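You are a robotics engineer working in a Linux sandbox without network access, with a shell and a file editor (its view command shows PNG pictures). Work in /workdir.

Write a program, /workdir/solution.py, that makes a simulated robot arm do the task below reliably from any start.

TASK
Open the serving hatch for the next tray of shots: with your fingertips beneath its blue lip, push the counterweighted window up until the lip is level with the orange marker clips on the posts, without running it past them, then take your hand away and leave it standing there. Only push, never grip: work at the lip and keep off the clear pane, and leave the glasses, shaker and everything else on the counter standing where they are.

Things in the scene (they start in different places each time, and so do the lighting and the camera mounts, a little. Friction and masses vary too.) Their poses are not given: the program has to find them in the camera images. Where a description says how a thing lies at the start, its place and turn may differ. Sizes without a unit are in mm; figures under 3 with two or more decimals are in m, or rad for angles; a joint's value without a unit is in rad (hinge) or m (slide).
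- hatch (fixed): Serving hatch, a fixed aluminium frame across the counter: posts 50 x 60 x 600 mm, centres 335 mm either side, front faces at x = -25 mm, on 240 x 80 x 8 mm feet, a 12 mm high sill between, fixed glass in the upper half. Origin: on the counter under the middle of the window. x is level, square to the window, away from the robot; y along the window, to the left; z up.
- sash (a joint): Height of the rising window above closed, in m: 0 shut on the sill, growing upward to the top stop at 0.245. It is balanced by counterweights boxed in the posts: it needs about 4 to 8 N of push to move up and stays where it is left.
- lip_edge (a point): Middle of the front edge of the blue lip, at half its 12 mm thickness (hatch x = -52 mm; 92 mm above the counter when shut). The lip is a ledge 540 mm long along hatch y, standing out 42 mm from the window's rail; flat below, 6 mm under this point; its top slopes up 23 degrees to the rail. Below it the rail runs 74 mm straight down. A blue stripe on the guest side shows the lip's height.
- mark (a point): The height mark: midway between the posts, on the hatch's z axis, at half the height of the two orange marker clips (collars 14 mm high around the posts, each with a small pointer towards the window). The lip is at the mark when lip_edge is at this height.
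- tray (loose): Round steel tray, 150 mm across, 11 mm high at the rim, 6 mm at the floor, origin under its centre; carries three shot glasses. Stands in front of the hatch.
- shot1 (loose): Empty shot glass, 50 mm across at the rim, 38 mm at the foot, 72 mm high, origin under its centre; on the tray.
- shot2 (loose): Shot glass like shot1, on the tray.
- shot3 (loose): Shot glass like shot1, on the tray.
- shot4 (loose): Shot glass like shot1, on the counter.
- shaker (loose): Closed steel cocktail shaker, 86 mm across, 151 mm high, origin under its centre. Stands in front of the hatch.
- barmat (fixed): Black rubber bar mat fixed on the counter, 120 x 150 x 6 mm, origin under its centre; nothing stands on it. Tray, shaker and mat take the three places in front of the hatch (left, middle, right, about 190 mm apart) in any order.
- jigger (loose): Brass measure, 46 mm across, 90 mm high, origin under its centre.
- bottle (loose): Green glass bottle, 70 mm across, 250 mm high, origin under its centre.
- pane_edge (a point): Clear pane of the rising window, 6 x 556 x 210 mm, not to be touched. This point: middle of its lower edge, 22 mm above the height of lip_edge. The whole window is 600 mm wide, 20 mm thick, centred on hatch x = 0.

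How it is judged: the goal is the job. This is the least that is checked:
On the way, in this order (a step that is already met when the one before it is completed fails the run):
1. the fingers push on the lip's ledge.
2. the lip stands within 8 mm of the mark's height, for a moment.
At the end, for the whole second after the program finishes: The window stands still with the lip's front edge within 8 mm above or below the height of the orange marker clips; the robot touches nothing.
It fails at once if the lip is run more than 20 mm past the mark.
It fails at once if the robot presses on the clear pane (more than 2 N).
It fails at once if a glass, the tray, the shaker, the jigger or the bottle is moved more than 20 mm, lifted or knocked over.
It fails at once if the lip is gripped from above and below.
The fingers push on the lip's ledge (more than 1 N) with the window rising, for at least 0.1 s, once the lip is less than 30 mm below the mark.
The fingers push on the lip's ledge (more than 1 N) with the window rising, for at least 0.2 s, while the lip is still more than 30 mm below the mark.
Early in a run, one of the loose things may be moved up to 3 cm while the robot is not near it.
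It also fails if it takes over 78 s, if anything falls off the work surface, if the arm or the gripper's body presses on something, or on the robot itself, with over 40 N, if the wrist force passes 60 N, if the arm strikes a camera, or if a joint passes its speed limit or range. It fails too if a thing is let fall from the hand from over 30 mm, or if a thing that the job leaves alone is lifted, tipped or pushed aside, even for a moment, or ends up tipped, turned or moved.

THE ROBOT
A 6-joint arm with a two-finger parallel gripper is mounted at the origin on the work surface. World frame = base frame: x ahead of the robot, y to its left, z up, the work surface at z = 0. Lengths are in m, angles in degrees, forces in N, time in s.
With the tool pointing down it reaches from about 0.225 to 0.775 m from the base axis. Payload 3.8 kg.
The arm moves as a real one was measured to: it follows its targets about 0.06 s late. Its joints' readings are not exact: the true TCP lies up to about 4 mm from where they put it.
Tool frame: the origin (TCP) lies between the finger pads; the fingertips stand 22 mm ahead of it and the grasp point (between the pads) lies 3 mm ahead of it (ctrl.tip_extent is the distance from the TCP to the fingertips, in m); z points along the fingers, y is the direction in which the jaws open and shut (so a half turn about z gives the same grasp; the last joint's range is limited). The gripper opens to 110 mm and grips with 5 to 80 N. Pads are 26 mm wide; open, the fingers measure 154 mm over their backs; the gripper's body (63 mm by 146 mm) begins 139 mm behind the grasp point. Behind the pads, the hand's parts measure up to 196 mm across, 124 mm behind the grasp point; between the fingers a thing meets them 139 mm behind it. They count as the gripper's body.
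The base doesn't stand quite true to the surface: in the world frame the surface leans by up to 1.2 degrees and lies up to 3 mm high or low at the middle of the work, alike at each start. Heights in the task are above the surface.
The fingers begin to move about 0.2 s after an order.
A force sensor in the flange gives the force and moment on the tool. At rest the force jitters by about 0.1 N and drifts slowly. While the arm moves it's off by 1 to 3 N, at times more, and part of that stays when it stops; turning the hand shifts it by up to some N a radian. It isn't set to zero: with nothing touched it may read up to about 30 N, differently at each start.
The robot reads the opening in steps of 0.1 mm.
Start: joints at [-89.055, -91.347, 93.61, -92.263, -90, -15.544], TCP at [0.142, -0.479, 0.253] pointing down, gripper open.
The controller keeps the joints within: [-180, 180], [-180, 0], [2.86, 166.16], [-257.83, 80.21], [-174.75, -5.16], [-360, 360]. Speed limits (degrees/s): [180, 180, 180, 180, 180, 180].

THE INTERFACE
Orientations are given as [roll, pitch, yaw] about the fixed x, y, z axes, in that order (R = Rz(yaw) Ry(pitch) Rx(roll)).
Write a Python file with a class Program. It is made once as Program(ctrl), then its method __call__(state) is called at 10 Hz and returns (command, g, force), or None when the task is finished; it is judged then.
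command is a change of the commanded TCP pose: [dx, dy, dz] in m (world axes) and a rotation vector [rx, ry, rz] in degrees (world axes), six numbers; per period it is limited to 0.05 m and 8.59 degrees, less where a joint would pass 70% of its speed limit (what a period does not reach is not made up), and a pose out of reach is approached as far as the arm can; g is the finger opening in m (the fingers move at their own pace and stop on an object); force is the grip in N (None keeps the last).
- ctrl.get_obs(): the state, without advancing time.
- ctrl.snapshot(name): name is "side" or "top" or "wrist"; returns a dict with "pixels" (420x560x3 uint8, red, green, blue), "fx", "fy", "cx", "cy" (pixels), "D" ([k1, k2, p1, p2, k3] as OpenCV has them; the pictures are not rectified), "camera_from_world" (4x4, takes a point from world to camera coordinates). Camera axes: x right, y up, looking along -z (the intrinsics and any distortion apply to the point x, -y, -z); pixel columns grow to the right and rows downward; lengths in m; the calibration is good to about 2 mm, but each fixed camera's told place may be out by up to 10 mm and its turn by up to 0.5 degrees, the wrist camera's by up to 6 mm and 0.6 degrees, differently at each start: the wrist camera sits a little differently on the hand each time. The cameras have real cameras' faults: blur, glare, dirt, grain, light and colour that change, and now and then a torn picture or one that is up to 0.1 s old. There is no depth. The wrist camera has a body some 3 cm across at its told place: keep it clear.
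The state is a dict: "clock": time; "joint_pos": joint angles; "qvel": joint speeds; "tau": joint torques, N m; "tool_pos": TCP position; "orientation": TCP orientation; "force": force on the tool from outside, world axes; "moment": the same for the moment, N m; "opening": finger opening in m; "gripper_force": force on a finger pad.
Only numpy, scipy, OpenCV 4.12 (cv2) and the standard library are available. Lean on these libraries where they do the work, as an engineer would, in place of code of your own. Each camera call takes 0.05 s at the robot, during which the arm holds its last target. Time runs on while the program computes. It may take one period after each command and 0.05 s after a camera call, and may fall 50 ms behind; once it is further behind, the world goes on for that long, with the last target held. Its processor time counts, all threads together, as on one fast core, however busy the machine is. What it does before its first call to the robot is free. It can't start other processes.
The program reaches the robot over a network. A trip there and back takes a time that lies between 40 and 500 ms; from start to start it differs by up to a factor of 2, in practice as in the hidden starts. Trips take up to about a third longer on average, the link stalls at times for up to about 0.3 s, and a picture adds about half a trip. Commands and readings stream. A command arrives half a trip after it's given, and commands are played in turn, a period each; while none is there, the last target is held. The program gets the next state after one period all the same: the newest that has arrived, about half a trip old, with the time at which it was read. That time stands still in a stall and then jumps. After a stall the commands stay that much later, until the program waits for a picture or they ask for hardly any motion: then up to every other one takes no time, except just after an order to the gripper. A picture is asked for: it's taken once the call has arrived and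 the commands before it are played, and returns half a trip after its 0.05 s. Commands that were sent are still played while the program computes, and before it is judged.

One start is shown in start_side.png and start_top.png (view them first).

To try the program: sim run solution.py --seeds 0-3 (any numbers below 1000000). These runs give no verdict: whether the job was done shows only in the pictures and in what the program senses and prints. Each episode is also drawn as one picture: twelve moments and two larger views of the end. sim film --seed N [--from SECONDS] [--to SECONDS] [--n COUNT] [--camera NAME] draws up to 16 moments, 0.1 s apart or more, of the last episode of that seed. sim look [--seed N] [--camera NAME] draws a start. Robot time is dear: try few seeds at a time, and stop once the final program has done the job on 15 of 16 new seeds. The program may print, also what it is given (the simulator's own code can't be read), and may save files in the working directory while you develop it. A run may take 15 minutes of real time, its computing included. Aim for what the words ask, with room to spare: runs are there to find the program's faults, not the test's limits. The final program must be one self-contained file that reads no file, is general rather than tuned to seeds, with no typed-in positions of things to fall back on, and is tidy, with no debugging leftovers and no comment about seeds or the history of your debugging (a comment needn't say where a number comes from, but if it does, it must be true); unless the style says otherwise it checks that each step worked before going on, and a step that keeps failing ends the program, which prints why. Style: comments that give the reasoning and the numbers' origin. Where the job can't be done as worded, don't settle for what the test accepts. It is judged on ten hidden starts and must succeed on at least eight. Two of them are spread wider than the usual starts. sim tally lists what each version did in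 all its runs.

View /workdir/start_side.png

View /workdir/start_top.png

```bash
cd /workdir; ls -la; sim --help; sim run --help; sim look --help; sim film --help; nproc; python3 -c "import cv2,scipy,sys;print(cv2.__version__,scipy.__version__,sys.version)"; python3 -c "import matplotlib"
```

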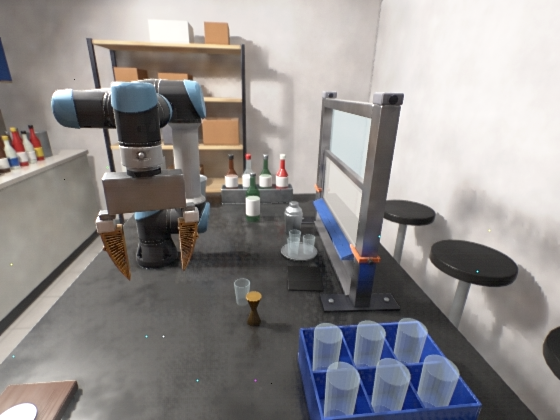

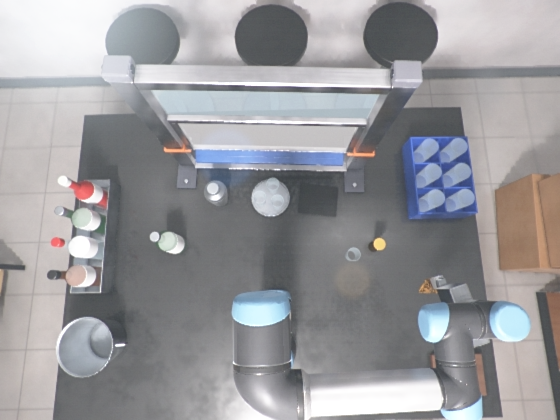

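```text
total 572
drwxr-xr-x  3 agent agent   4096 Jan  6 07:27 .
drwxr-xr-x 23 root  root    4096 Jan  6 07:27 ..
drwxr-xr-x  2 agent agent   4096 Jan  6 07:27 pics
-rw-r--r--  1 agent agent 297050 Jan  1  1970 start_side.png
-rw-r--r--  1 agent agent 271909 Jan  1  1970 start_top.png
usage: sim [-h] {run,look,film,tally} ...

positional arguments:
  {run,look,film,tally}

options:
  -h, --help            show this help message and exit
usage: sim run [-h] [--seeds SEEDS] [--film] program

positional arguments:
  program

options:
  -h, --help     show this help message and exit
  --seeds SEEDS
  --film
usage: sim look [-h] [--seed SEED] [--camera CAMERA]

options:
  -h, --help       show this help message and exit
  --seed SEED
  --camera CAMERA
usage: sim film [-h] [--seed SEED] [--from START] [--to STOP] [--n N]
                [--camera CAMERA]

options:
  -h, --help       show this help message and exit
  --seed SEED
  --from START
  --to STOP
  --n N
  --camera CAMERA
4
4.12.0 1.16.1 3.13.15 (main, Aug  5 2026, 12:25:43) [GCC 15.3.0]
Traceback (most recent call last):
  File "<string>", line 1, in <module>
    import matplotlib
ModuleNotFoundError: No module named 'matplotlib'
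```

```bash
cd /workdir; for s in 1 2 3; do sim look --seed $s; done; sim look --seed 1 --camera wrist; ls pics; sim tally
```

```text
picture: /workdir/pics/look_1.png
picture: /workdir/pics/look_2.png
picture: /workdir/pics/look_3.png
picture: /workdir/pics/look_4.png
look_1.png
look_2.png
look_3.png
look_4.png
no runs yet
```

View /workdir/pics/look_1.png

View /workdir/pics/look_2.png

View /workdir/pics/look_3.png

View /workdir/pics/look_4.png

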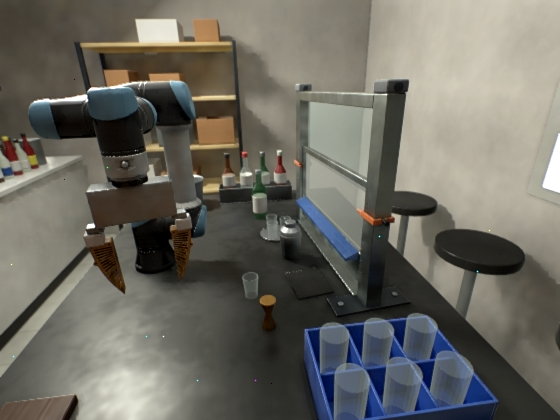

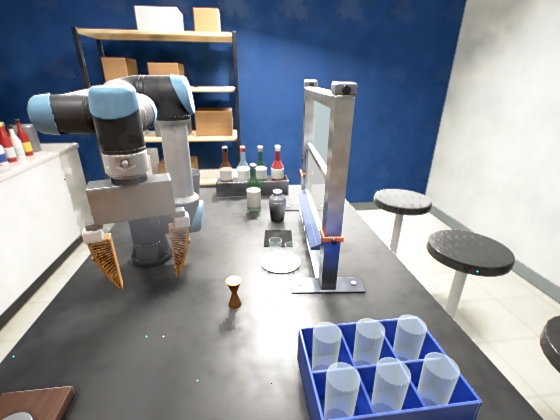

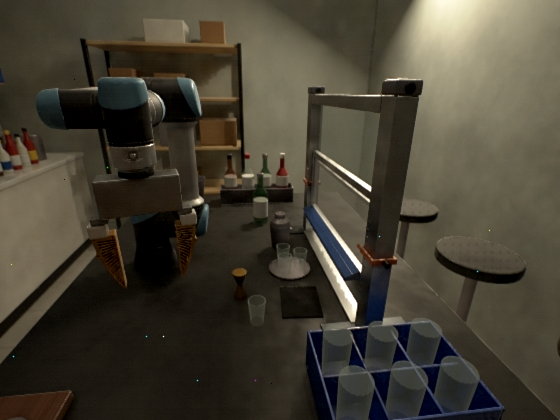

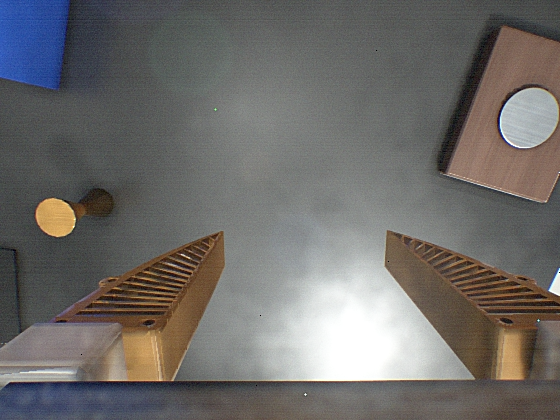

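```bash
cd /workdir; mkdir -p data; cat > probe.py <<'E'
import numpy as np, pickle, time, os
class Program:
    def __init__(s, ctrl):
        s.c=ctrl
    def __call__(s, st):
        d={'st':st,'tip':s.c.tip_extent}
        for n in ('top','side','wrist'):
            d[n]=s.c.snapshot(n)
        d['st2']=s.c.get_obs()
        k=len(os.listdir('/workdir/data'))
        pickle.dump(d,open(f'/workdir/data/p{k}.pkl','wb'))
        np.set_printoptions(precision=4,suppress=True)
        if k==0:
          print(st, d['st2'], [a for a in dir(s.c) if a[0]!='_'])
          for n in ('top','side','wrist'): print(n,{a:b for a,b in d[n].items() if a!='pixels'})
        return None
E
time sim run probe.py --seeds 0-7; ls data
```

```text
seed 0: ran (2.9 s)
  peaks (forces smoothed over 0.04 s; joint_speed as a share of its limit): {'wrist_N': 0.03, 'joint_speed': 0.0}
seed 1: ran (2.96 s)
  peaks (forces smoothed over 0.04 s; joint_speed as a share of its limit): {'wrist_N': 0.03, 'joint_speed': 0.0}
seed 2: ran (2.77 s)
  peaks (forces smoothed over 0.04 s; joint_speed as a share of its limit): {'wrist_N': 0.03, 'joint_speed': 0.0}
  printed:
    {'clock': 0.0, 'joint_pos': array([-89.0521, -91.3457,  93.6112, -92.2629, -90.0016, -15.5421]), 'qvel': array([-0.0534, -0.0695,  0.1132,  0.0646,  0.1101, -0.1394]), 'tau': array([  0.2126, -23.6288, -24.5415,  -2.8095,   0.0124,  -0.0102]), 'tool_pos': array([ 0.1419, -0.4794,  0.2531]), 'orientation': array([-179.9992,   -0.0029,  106.49  ]), 'force': array([ -0.7128,  -6.7548, -26.5496]), 'moment': array([-0.0163,  0.3952, -0.0987]), 'gripper_force': 0.0, 'opening': 0.11055799999999999} {'clock': 1.3083, 'joint_pos': array([-89.0548, -91.3451,  93.6098, -92.2616, -89.994 , -15.5427]), 'qvel': array([-0.0463,  0.0707,  0.1127, -0.1173,  0.0664, -0.0294]), 'tau': array([  0.1947, -23.6304, -24.5333,  -2.7908,   0.0198,  -0.0085]), 'tool_pos': array([ 0.142 , -0.4794,  0.2531]), 'orientation': array([179.9934,  -0.0015, 106.4879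]), 'force': array([ -0.5954,  -6.863 , -26.3801]), 'moment': array([-0.0217,  0.4043, -0.1023]), 'gripper_force': 0.0, 'opening': 0.11055799999999999} ['PlanningError', 'get_obs', 'snapshot', 'tip_extent']
    top {'fx': 343.7175, 'fy': 343.1925, 'cx': 281.565, 'cy': 212.78125, 'D': array([-0.0536,  0.0599,  0.0004,  0.0013, -0.0205]), 'camera_from_world': array([[-0.1089, -0.994 ,  0.0115,  0.024 ],
           [ 0.9727, -0.1042,  0.2073, -0.5149],
           [-0.2049,  0.0337,  0.9782, -1.2591],
           [ 0.    ,  0.    ,  0.    ,  1.    ]])}
    side {'fx': 306.3141666666667, 'fy': 306.3141666666667, 'cx': 278.45000000000005, 'cy': 210.12416666666667, 'D': array([0., 0., 0., 0., 0.]), 'camera_from_world': array([[ 0.992 , -0.1251,  0.015 , -0.4948],
           [ 0.0368,  0.4017,  0.9151, -0.1801],
           [-0.1205, -0.9072,  0.4031, -1.1811],
           [ 0.    ,  0.    ,  0.    ,  1.    ]])}
    wrist {'fx': 338.4325, 'fy': 338.0125, 'cx': 282.92125000000004, 'cy': 212.86875, 'D': array([-0.0549,  0.065 ,  0.0004,  0.0004, -0.0209]), 'camera_from_world': array([[-0.9587, -0.2843,  0.0001,  0.018 ],
           [ 0.2779, -0.9369, -0.2122, -0.4599],
           [ 0.0604, -0.2034,  0.9772, -0.5626],
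           [ 0.    ,  0.    ,  0.    ,  1.    ]])}
seed 3: ran (2.59 s)
  peaks (forces smoothed over 0.04 s; joint_speed as a share of its limit): {'wrist_N': 0.03, 'joint_speed': 0.0}
seed 4: ran (2.37 s)
  peaks (forces smoothed over 0.04 s; joint_speed as a share of its limit): {'wrist_N': 0.03, 'joint_speed': 0.0}
seed 5: ran (3.06 s)
  peaks (forces smoothed over 0.04 s; joint_speed as a share of its limit): {'wrist_N': 0.03, 'joint_speed': 0.0}
seed 6: ran (2.32 s)
  peaks (forces smoothed over 0.04 s; joint_speed as a share of its limit): {'wrist_N': 0.03, 'joint_speed': 0.0}
seed 7: ran (3.31 s)
  peaks (forces smoothed over 0.04 s; joint_speed as a share of its limit): {'wrist_N': 0.03, 'joint_speed': 0.0}
8 run
p0.pkl
p1.pkl
p2.pkl
p3.pkl
p4.pkl
p5.pkl
p6.pkl
p7.pkl

real	0m27.342s
user	0m0.059s
sys	0m0.010s
```

```bash
cd /workdir; cat > v.py <<'E'
import pickle,cv2,numpy as np
from scipy.spatial.transform import Rotation as R
np.set_printoptions(precision=4,suppress=True)
ims=[]
for k in range(8):
    d=pickle.load(open(f'data/p{k}.pkl','rb'))
    ims.append(cv2.resize(d['top']['pixels'][20:300,80:480,::-1],None,fx=2,fy=2,interpolation=cv2.INTER_CUBIC))
    T=np.eye(4);T[:3,:3]=R.from_euler('xyz',d['st']['orientation'],degrees=True).as_matrix();T[:3,3]=d['st']['tool_pos']
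    W=np.linalg.inv(T)@np.linalg.inv(d['wrist']['camera_from_world'])
    print(k,d['tip'],np.linalg.inv(d['top']['camera_from_world'])[:3,3],np.linalg.inv(d['side']['camera_from_world'])[:3,3],W[:3,3],W[:3,2])
print(W)
cv2.imwrite('a.png',np.vstack([np.hstack(ims[0:2]),np.hstack(ims[2:4])]))
cv2.imwrite('b.png',np.vstack([np.hstack(ims[4:6]),np.hstack(ims[6:8])]))
E
python3 v.py
```

View /workdir/a.png

View /workdir/b.png

```text
0 0.022 [0.2455 0.0127 1.3381] [ 0.3551 -1.0611  0.6483] [-0.0688  0.0183 -0.1992] [-0.2121  0.0002 -0.9772]
1 0.022 [ 0.2581 -0.0039  1.3383] [ 0.3375 -1.054   0.6135] [-0.0688  0.0183 -0.1991] [-0.2122  0.0002 -0.9772]
2 0.022 [ 0.2306 -0.0024  1.3285] [ 0.3577 -1.0677  0.6259] [-0.0688  0.0183 -0.1991] [-0.2122  0.0002 -0.9772]
3 0.022 [ 0.253  -0.0147  1.3107] [ 0.358  -1.0817  0.6112] [-0.0688  0.0183 -0.1992] [-0.2121  0.0002 -0.9772]
4 0.022 [ 0.2325 -0.0161  1.3303] [ 0.3732 -1.096   0.6409] [-0.0688  0.0183 -0.1992] [-0.2121  0.0002 -0.9772]
5 0.022 [0.2426 0.008  1.3189] [ 0.3385 -1.0713  0.6336] [-0.0688  0.0183 -0.1991] [-0.2122  0.0002 -0.9772]
6 0.022 [ 0.268  -0.017   1.3244] [ 0.3565 -1.0773  0.6275] [-0.0688  0.0183 -0.1991] [-0.2122  0.0001 -0.9772]
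7 0.022 [ 0.2263 -0.0141  1.3137] [ 0.3386 -1.0835  0.6341] [-0.0688  0.0183 -0.1991] [-0.2122  0.0002 -0.9772]
[[-0.0005 -0.9772 -0.2122 -0.0688]
 [-1.      0.0005  0.0002  0.0183]
 [-0.0001  0.2122 -0.9772 -0.1991]
 [ 0.      0.      0.      1.    ]]
```

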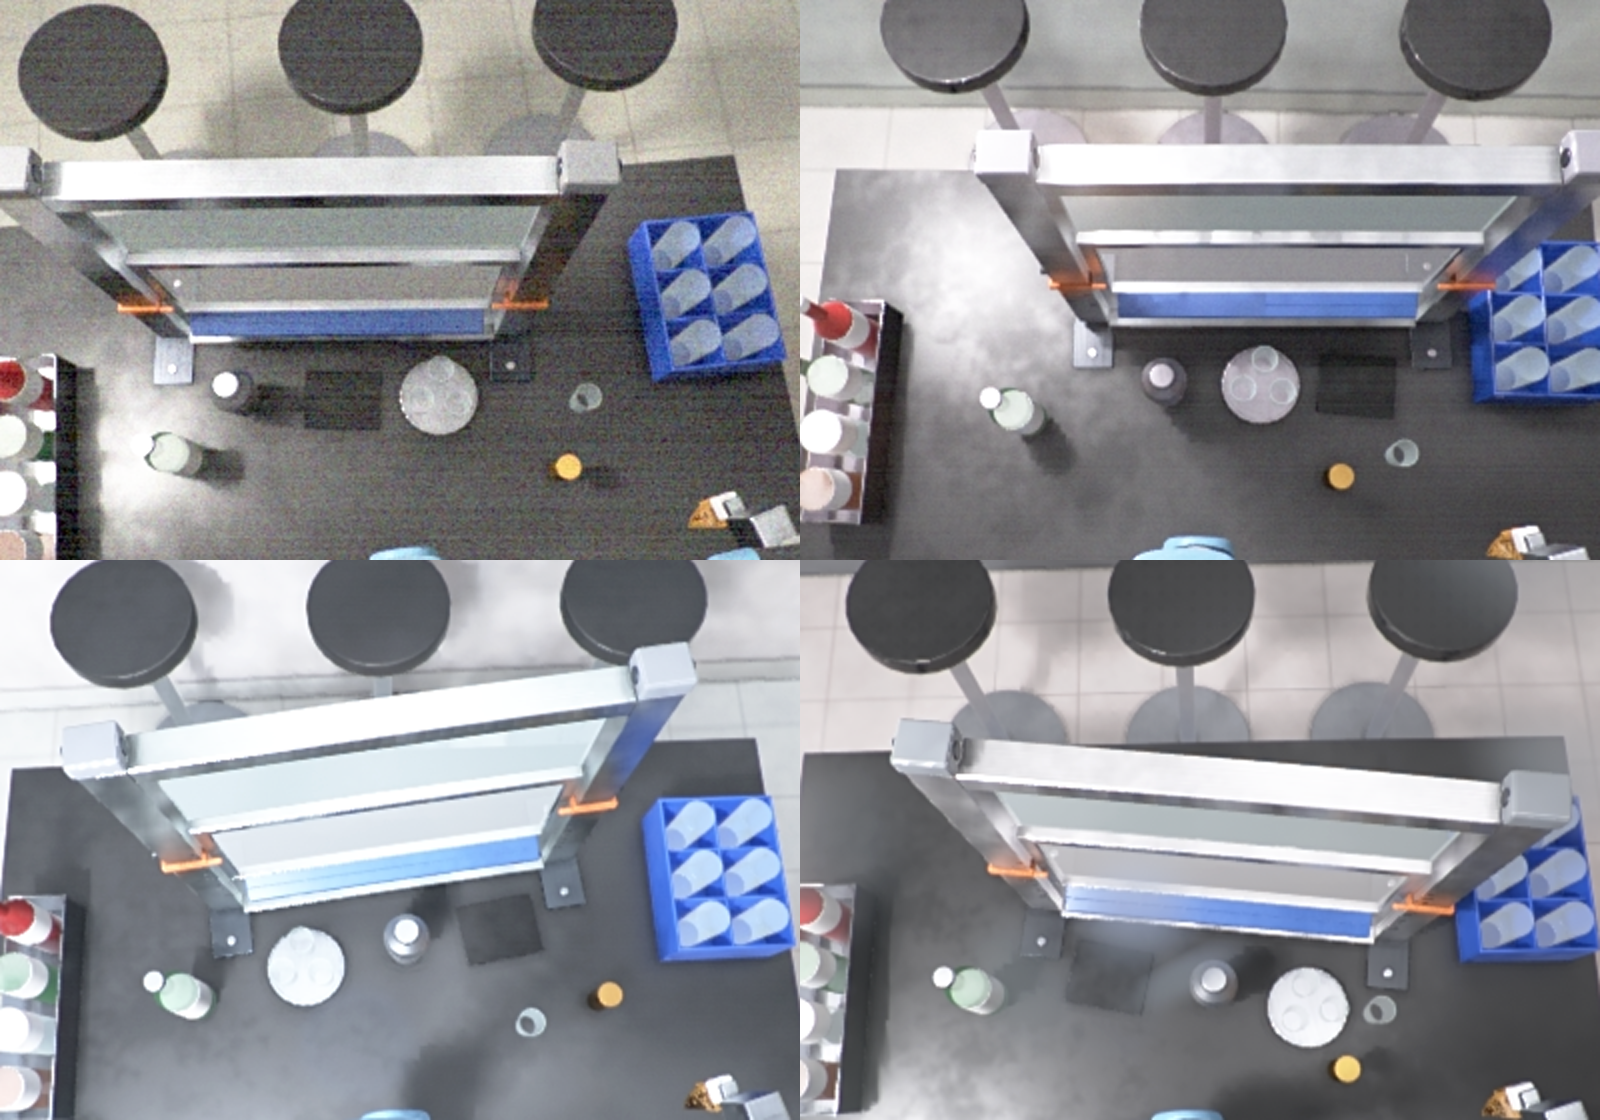

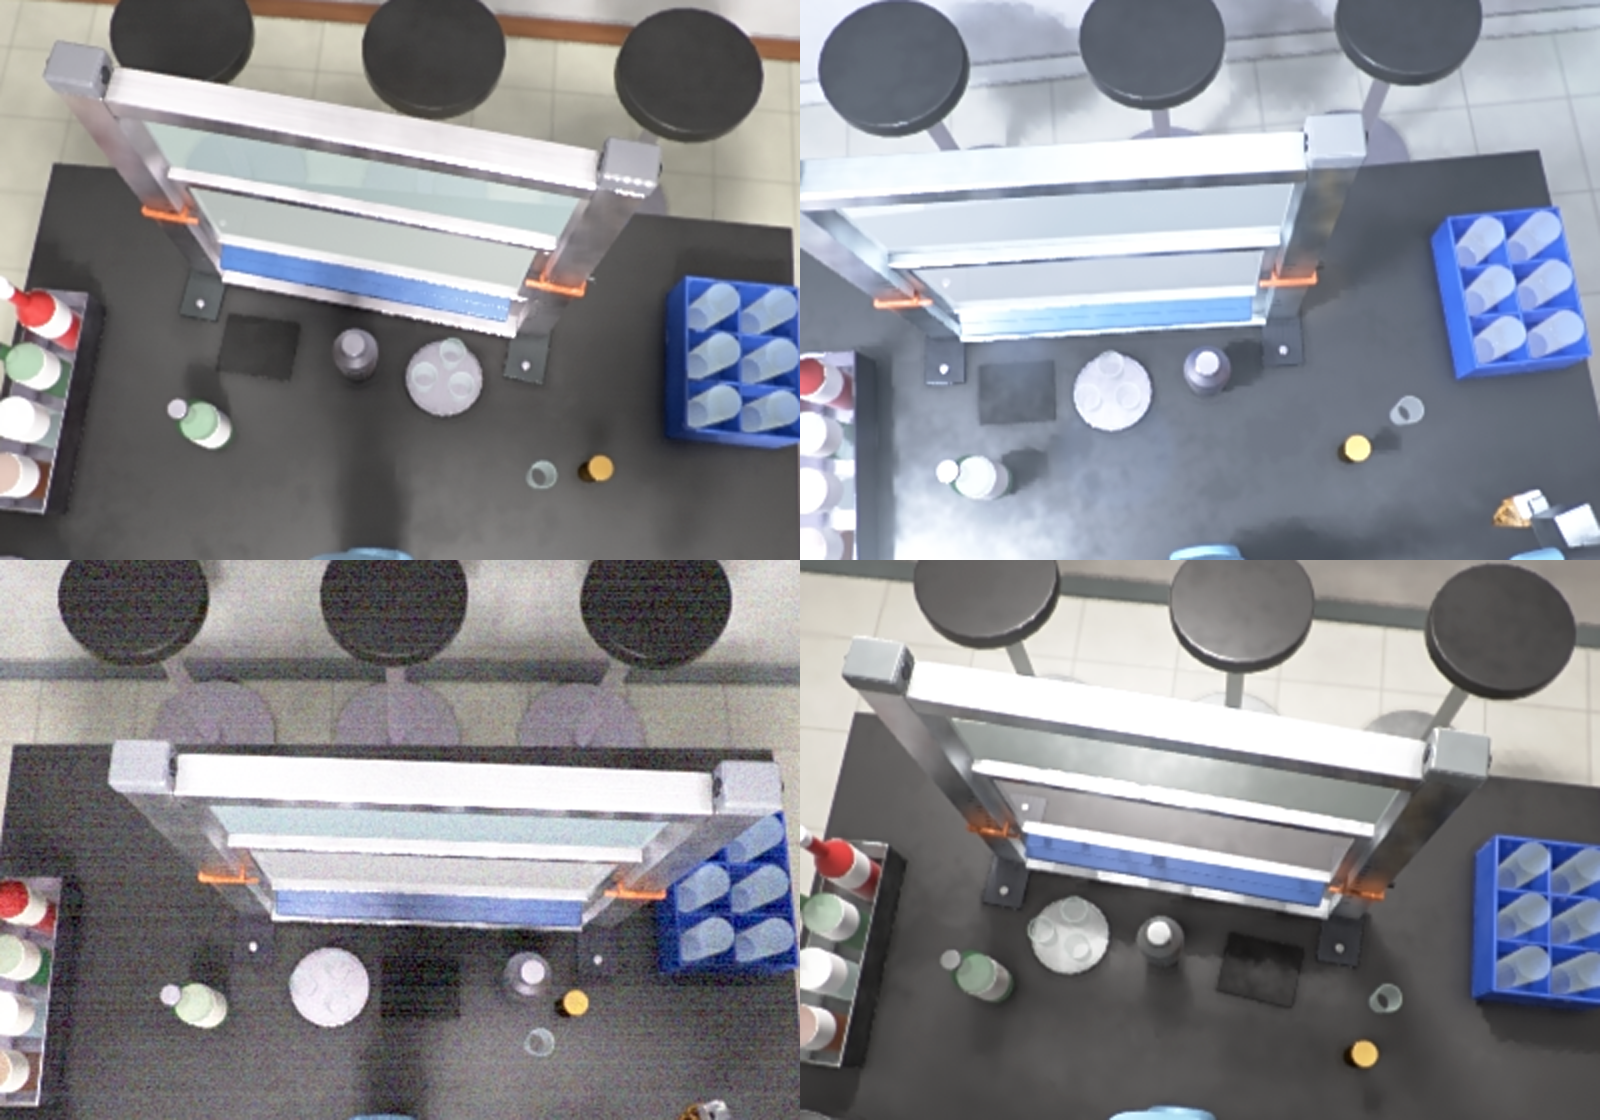

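```bash
cd /workdir; cat > v.py <<'E'
import pickle,cv2,numpy as np
ims=[]
for k in range(8):
    d=pickle.load(open(f'data/p{k}.pkl','rb'))
    ims.append(cv2.resize(d['side']['pixels'][140:340,210:440,::-1],None,fx=2.2,fy=2.2,interpolation=cv2.INTER_CUBIC))
cv2.imwrite('a.png',np.vstack([np.hstack(ims[0:4]),np.hstack(ims[4:8])]))
np.set_printoptions(precision=3,suppress=True)
def bp(s,u,v,z):
    K=np.array([[s['fx'],0,s['cx']],[0,s['fy'],s['cy']],[0,0,1]])
    x,y=cv2.undistortPoints(np.array([[[u,v]]],float),K,s['D']).ravel()
    T=np.linalg.inv(s['camera_from_world']);r=T[:3,:3]@[x,-y,-1];return T[:3,3]+r*(z-T[2,3])/r[2]
P={0:[(172,369),(510,366),(342,400),(440,395),(172,455),(568,467)],1:[(292,352),(631,353),(557,385),(461,385),(225,415),(541,477)],
2:[(231,381),(563,331),(500,369),(306,406),(192,440),(609,436)],3:[(241,381),(588,413),(310,416),(508,446),(182,433),(547,509)],
4:[(200,303),(525,366),(259,346),(444,377),(210,428),(600,468)],5:[(144,369),(483,350),(217,392),(313,391),(190,478),(557,448)],6:[(253,386),(597,400),(420,428),(329,427),(205,446),(575,443)],7:[(204,330),(539,388),(460,409),(269,375),(190,420),(564,494)]}
for k,p in P.items():
    s=pickle.load(open(f'data/p{k}.pkl','rb'))['top']
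    q=[bp(s,u/2+80,v/2+20,z) for (u,v),z in zip(p,[.01,.01,.006,.006,.05,.09])]
    y=q[0]-q[1];w=np.linalg.norm(y);y/=w;x=np.cross(y,[0,0,1]);o=(q[0]+q[1])/2+x*.085
    print(k,o,round(w,3),np.degrees(np.arctan2(x[1],x[0])).round(1),[np.array([(a-o)@x,(a-o)@y]) for a in q[2:]],q[4][:2],q[5][:2])
E
python3 v.py
```

View /workdir/a.png

```text
0 [0.658 0.078 0.01 ] 0.673 -5.6 [array([-0.15 , -0.002]), array([-0.142, -0.196]), array([-0.261,  0.314]), array([-0.294, -0.42 ])] [0.429 0.415] [ 0.324 -0.312]
1 [ 0.646 -0.12   0.01 ] 0.674 1.3 [array([-0.15 , -0.187]), array([-0.15 ,  0.003]), array([-0.217,  0.454]), array([-0.334, -0.132])] [0.42  0.329] [ 0.316 -0.259]
2 [0.656 0.006 0.01 ] 0.667 6.5 [array([-0.142, -0.195]), array([-0.157,  0.193]), array([-0.197,  0.409]), array([-0.313, -0.354])] [0.414 0.39 ] [ 0.384 -0.381]
3 [ 0.579 -0.063  0.01 ] 0.673 -6.9 [array([-0.14 ,  0.195]), array([-0.162, -0.187]), array([-0.2  ,  0.422]), array([-0.278, -0.25 ])] [0.431 0.38 ] [ 0.273 -0.277]
4 [0.696 0.075 0.01 ] 0.665 -6.2 [array([-0.148,  0.195]), array([-0.138, -0.179]), array([-0.332,  0.236]), array([-0.268, -0.485])] [0.391 0.346] [ 0.376 -0.378]
5 [0.662 0.132 0.01 ] 0.667 -3.1 [array([-0.139,  0.191]), array([-0.147,  0.003]), array([-0.306,  0.23 ]), array([-0.294, -0.44 ])] [0.368 0.379] [ 0.344 -0.291]
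6 [ 0.587 -0.08   0.01 ] 0.671 -1.4 [array([-0.153,  0.008]), array([-0.159,  0.183]), array([-0.209,  0.407]), array([-0.18 , -0.271])] [0.388 0.333] [ 0.4   -0.346]
7 [0.645 0.061 0.01 ] 0.669 -3.4 [array([-0.152, -0.189]), array([-0.151,  0.189]), array([-0.27 ,  0.306]), array([-0.289, -0.389])] [0.394 0.382] [ 0.334 -0.31 ]
```

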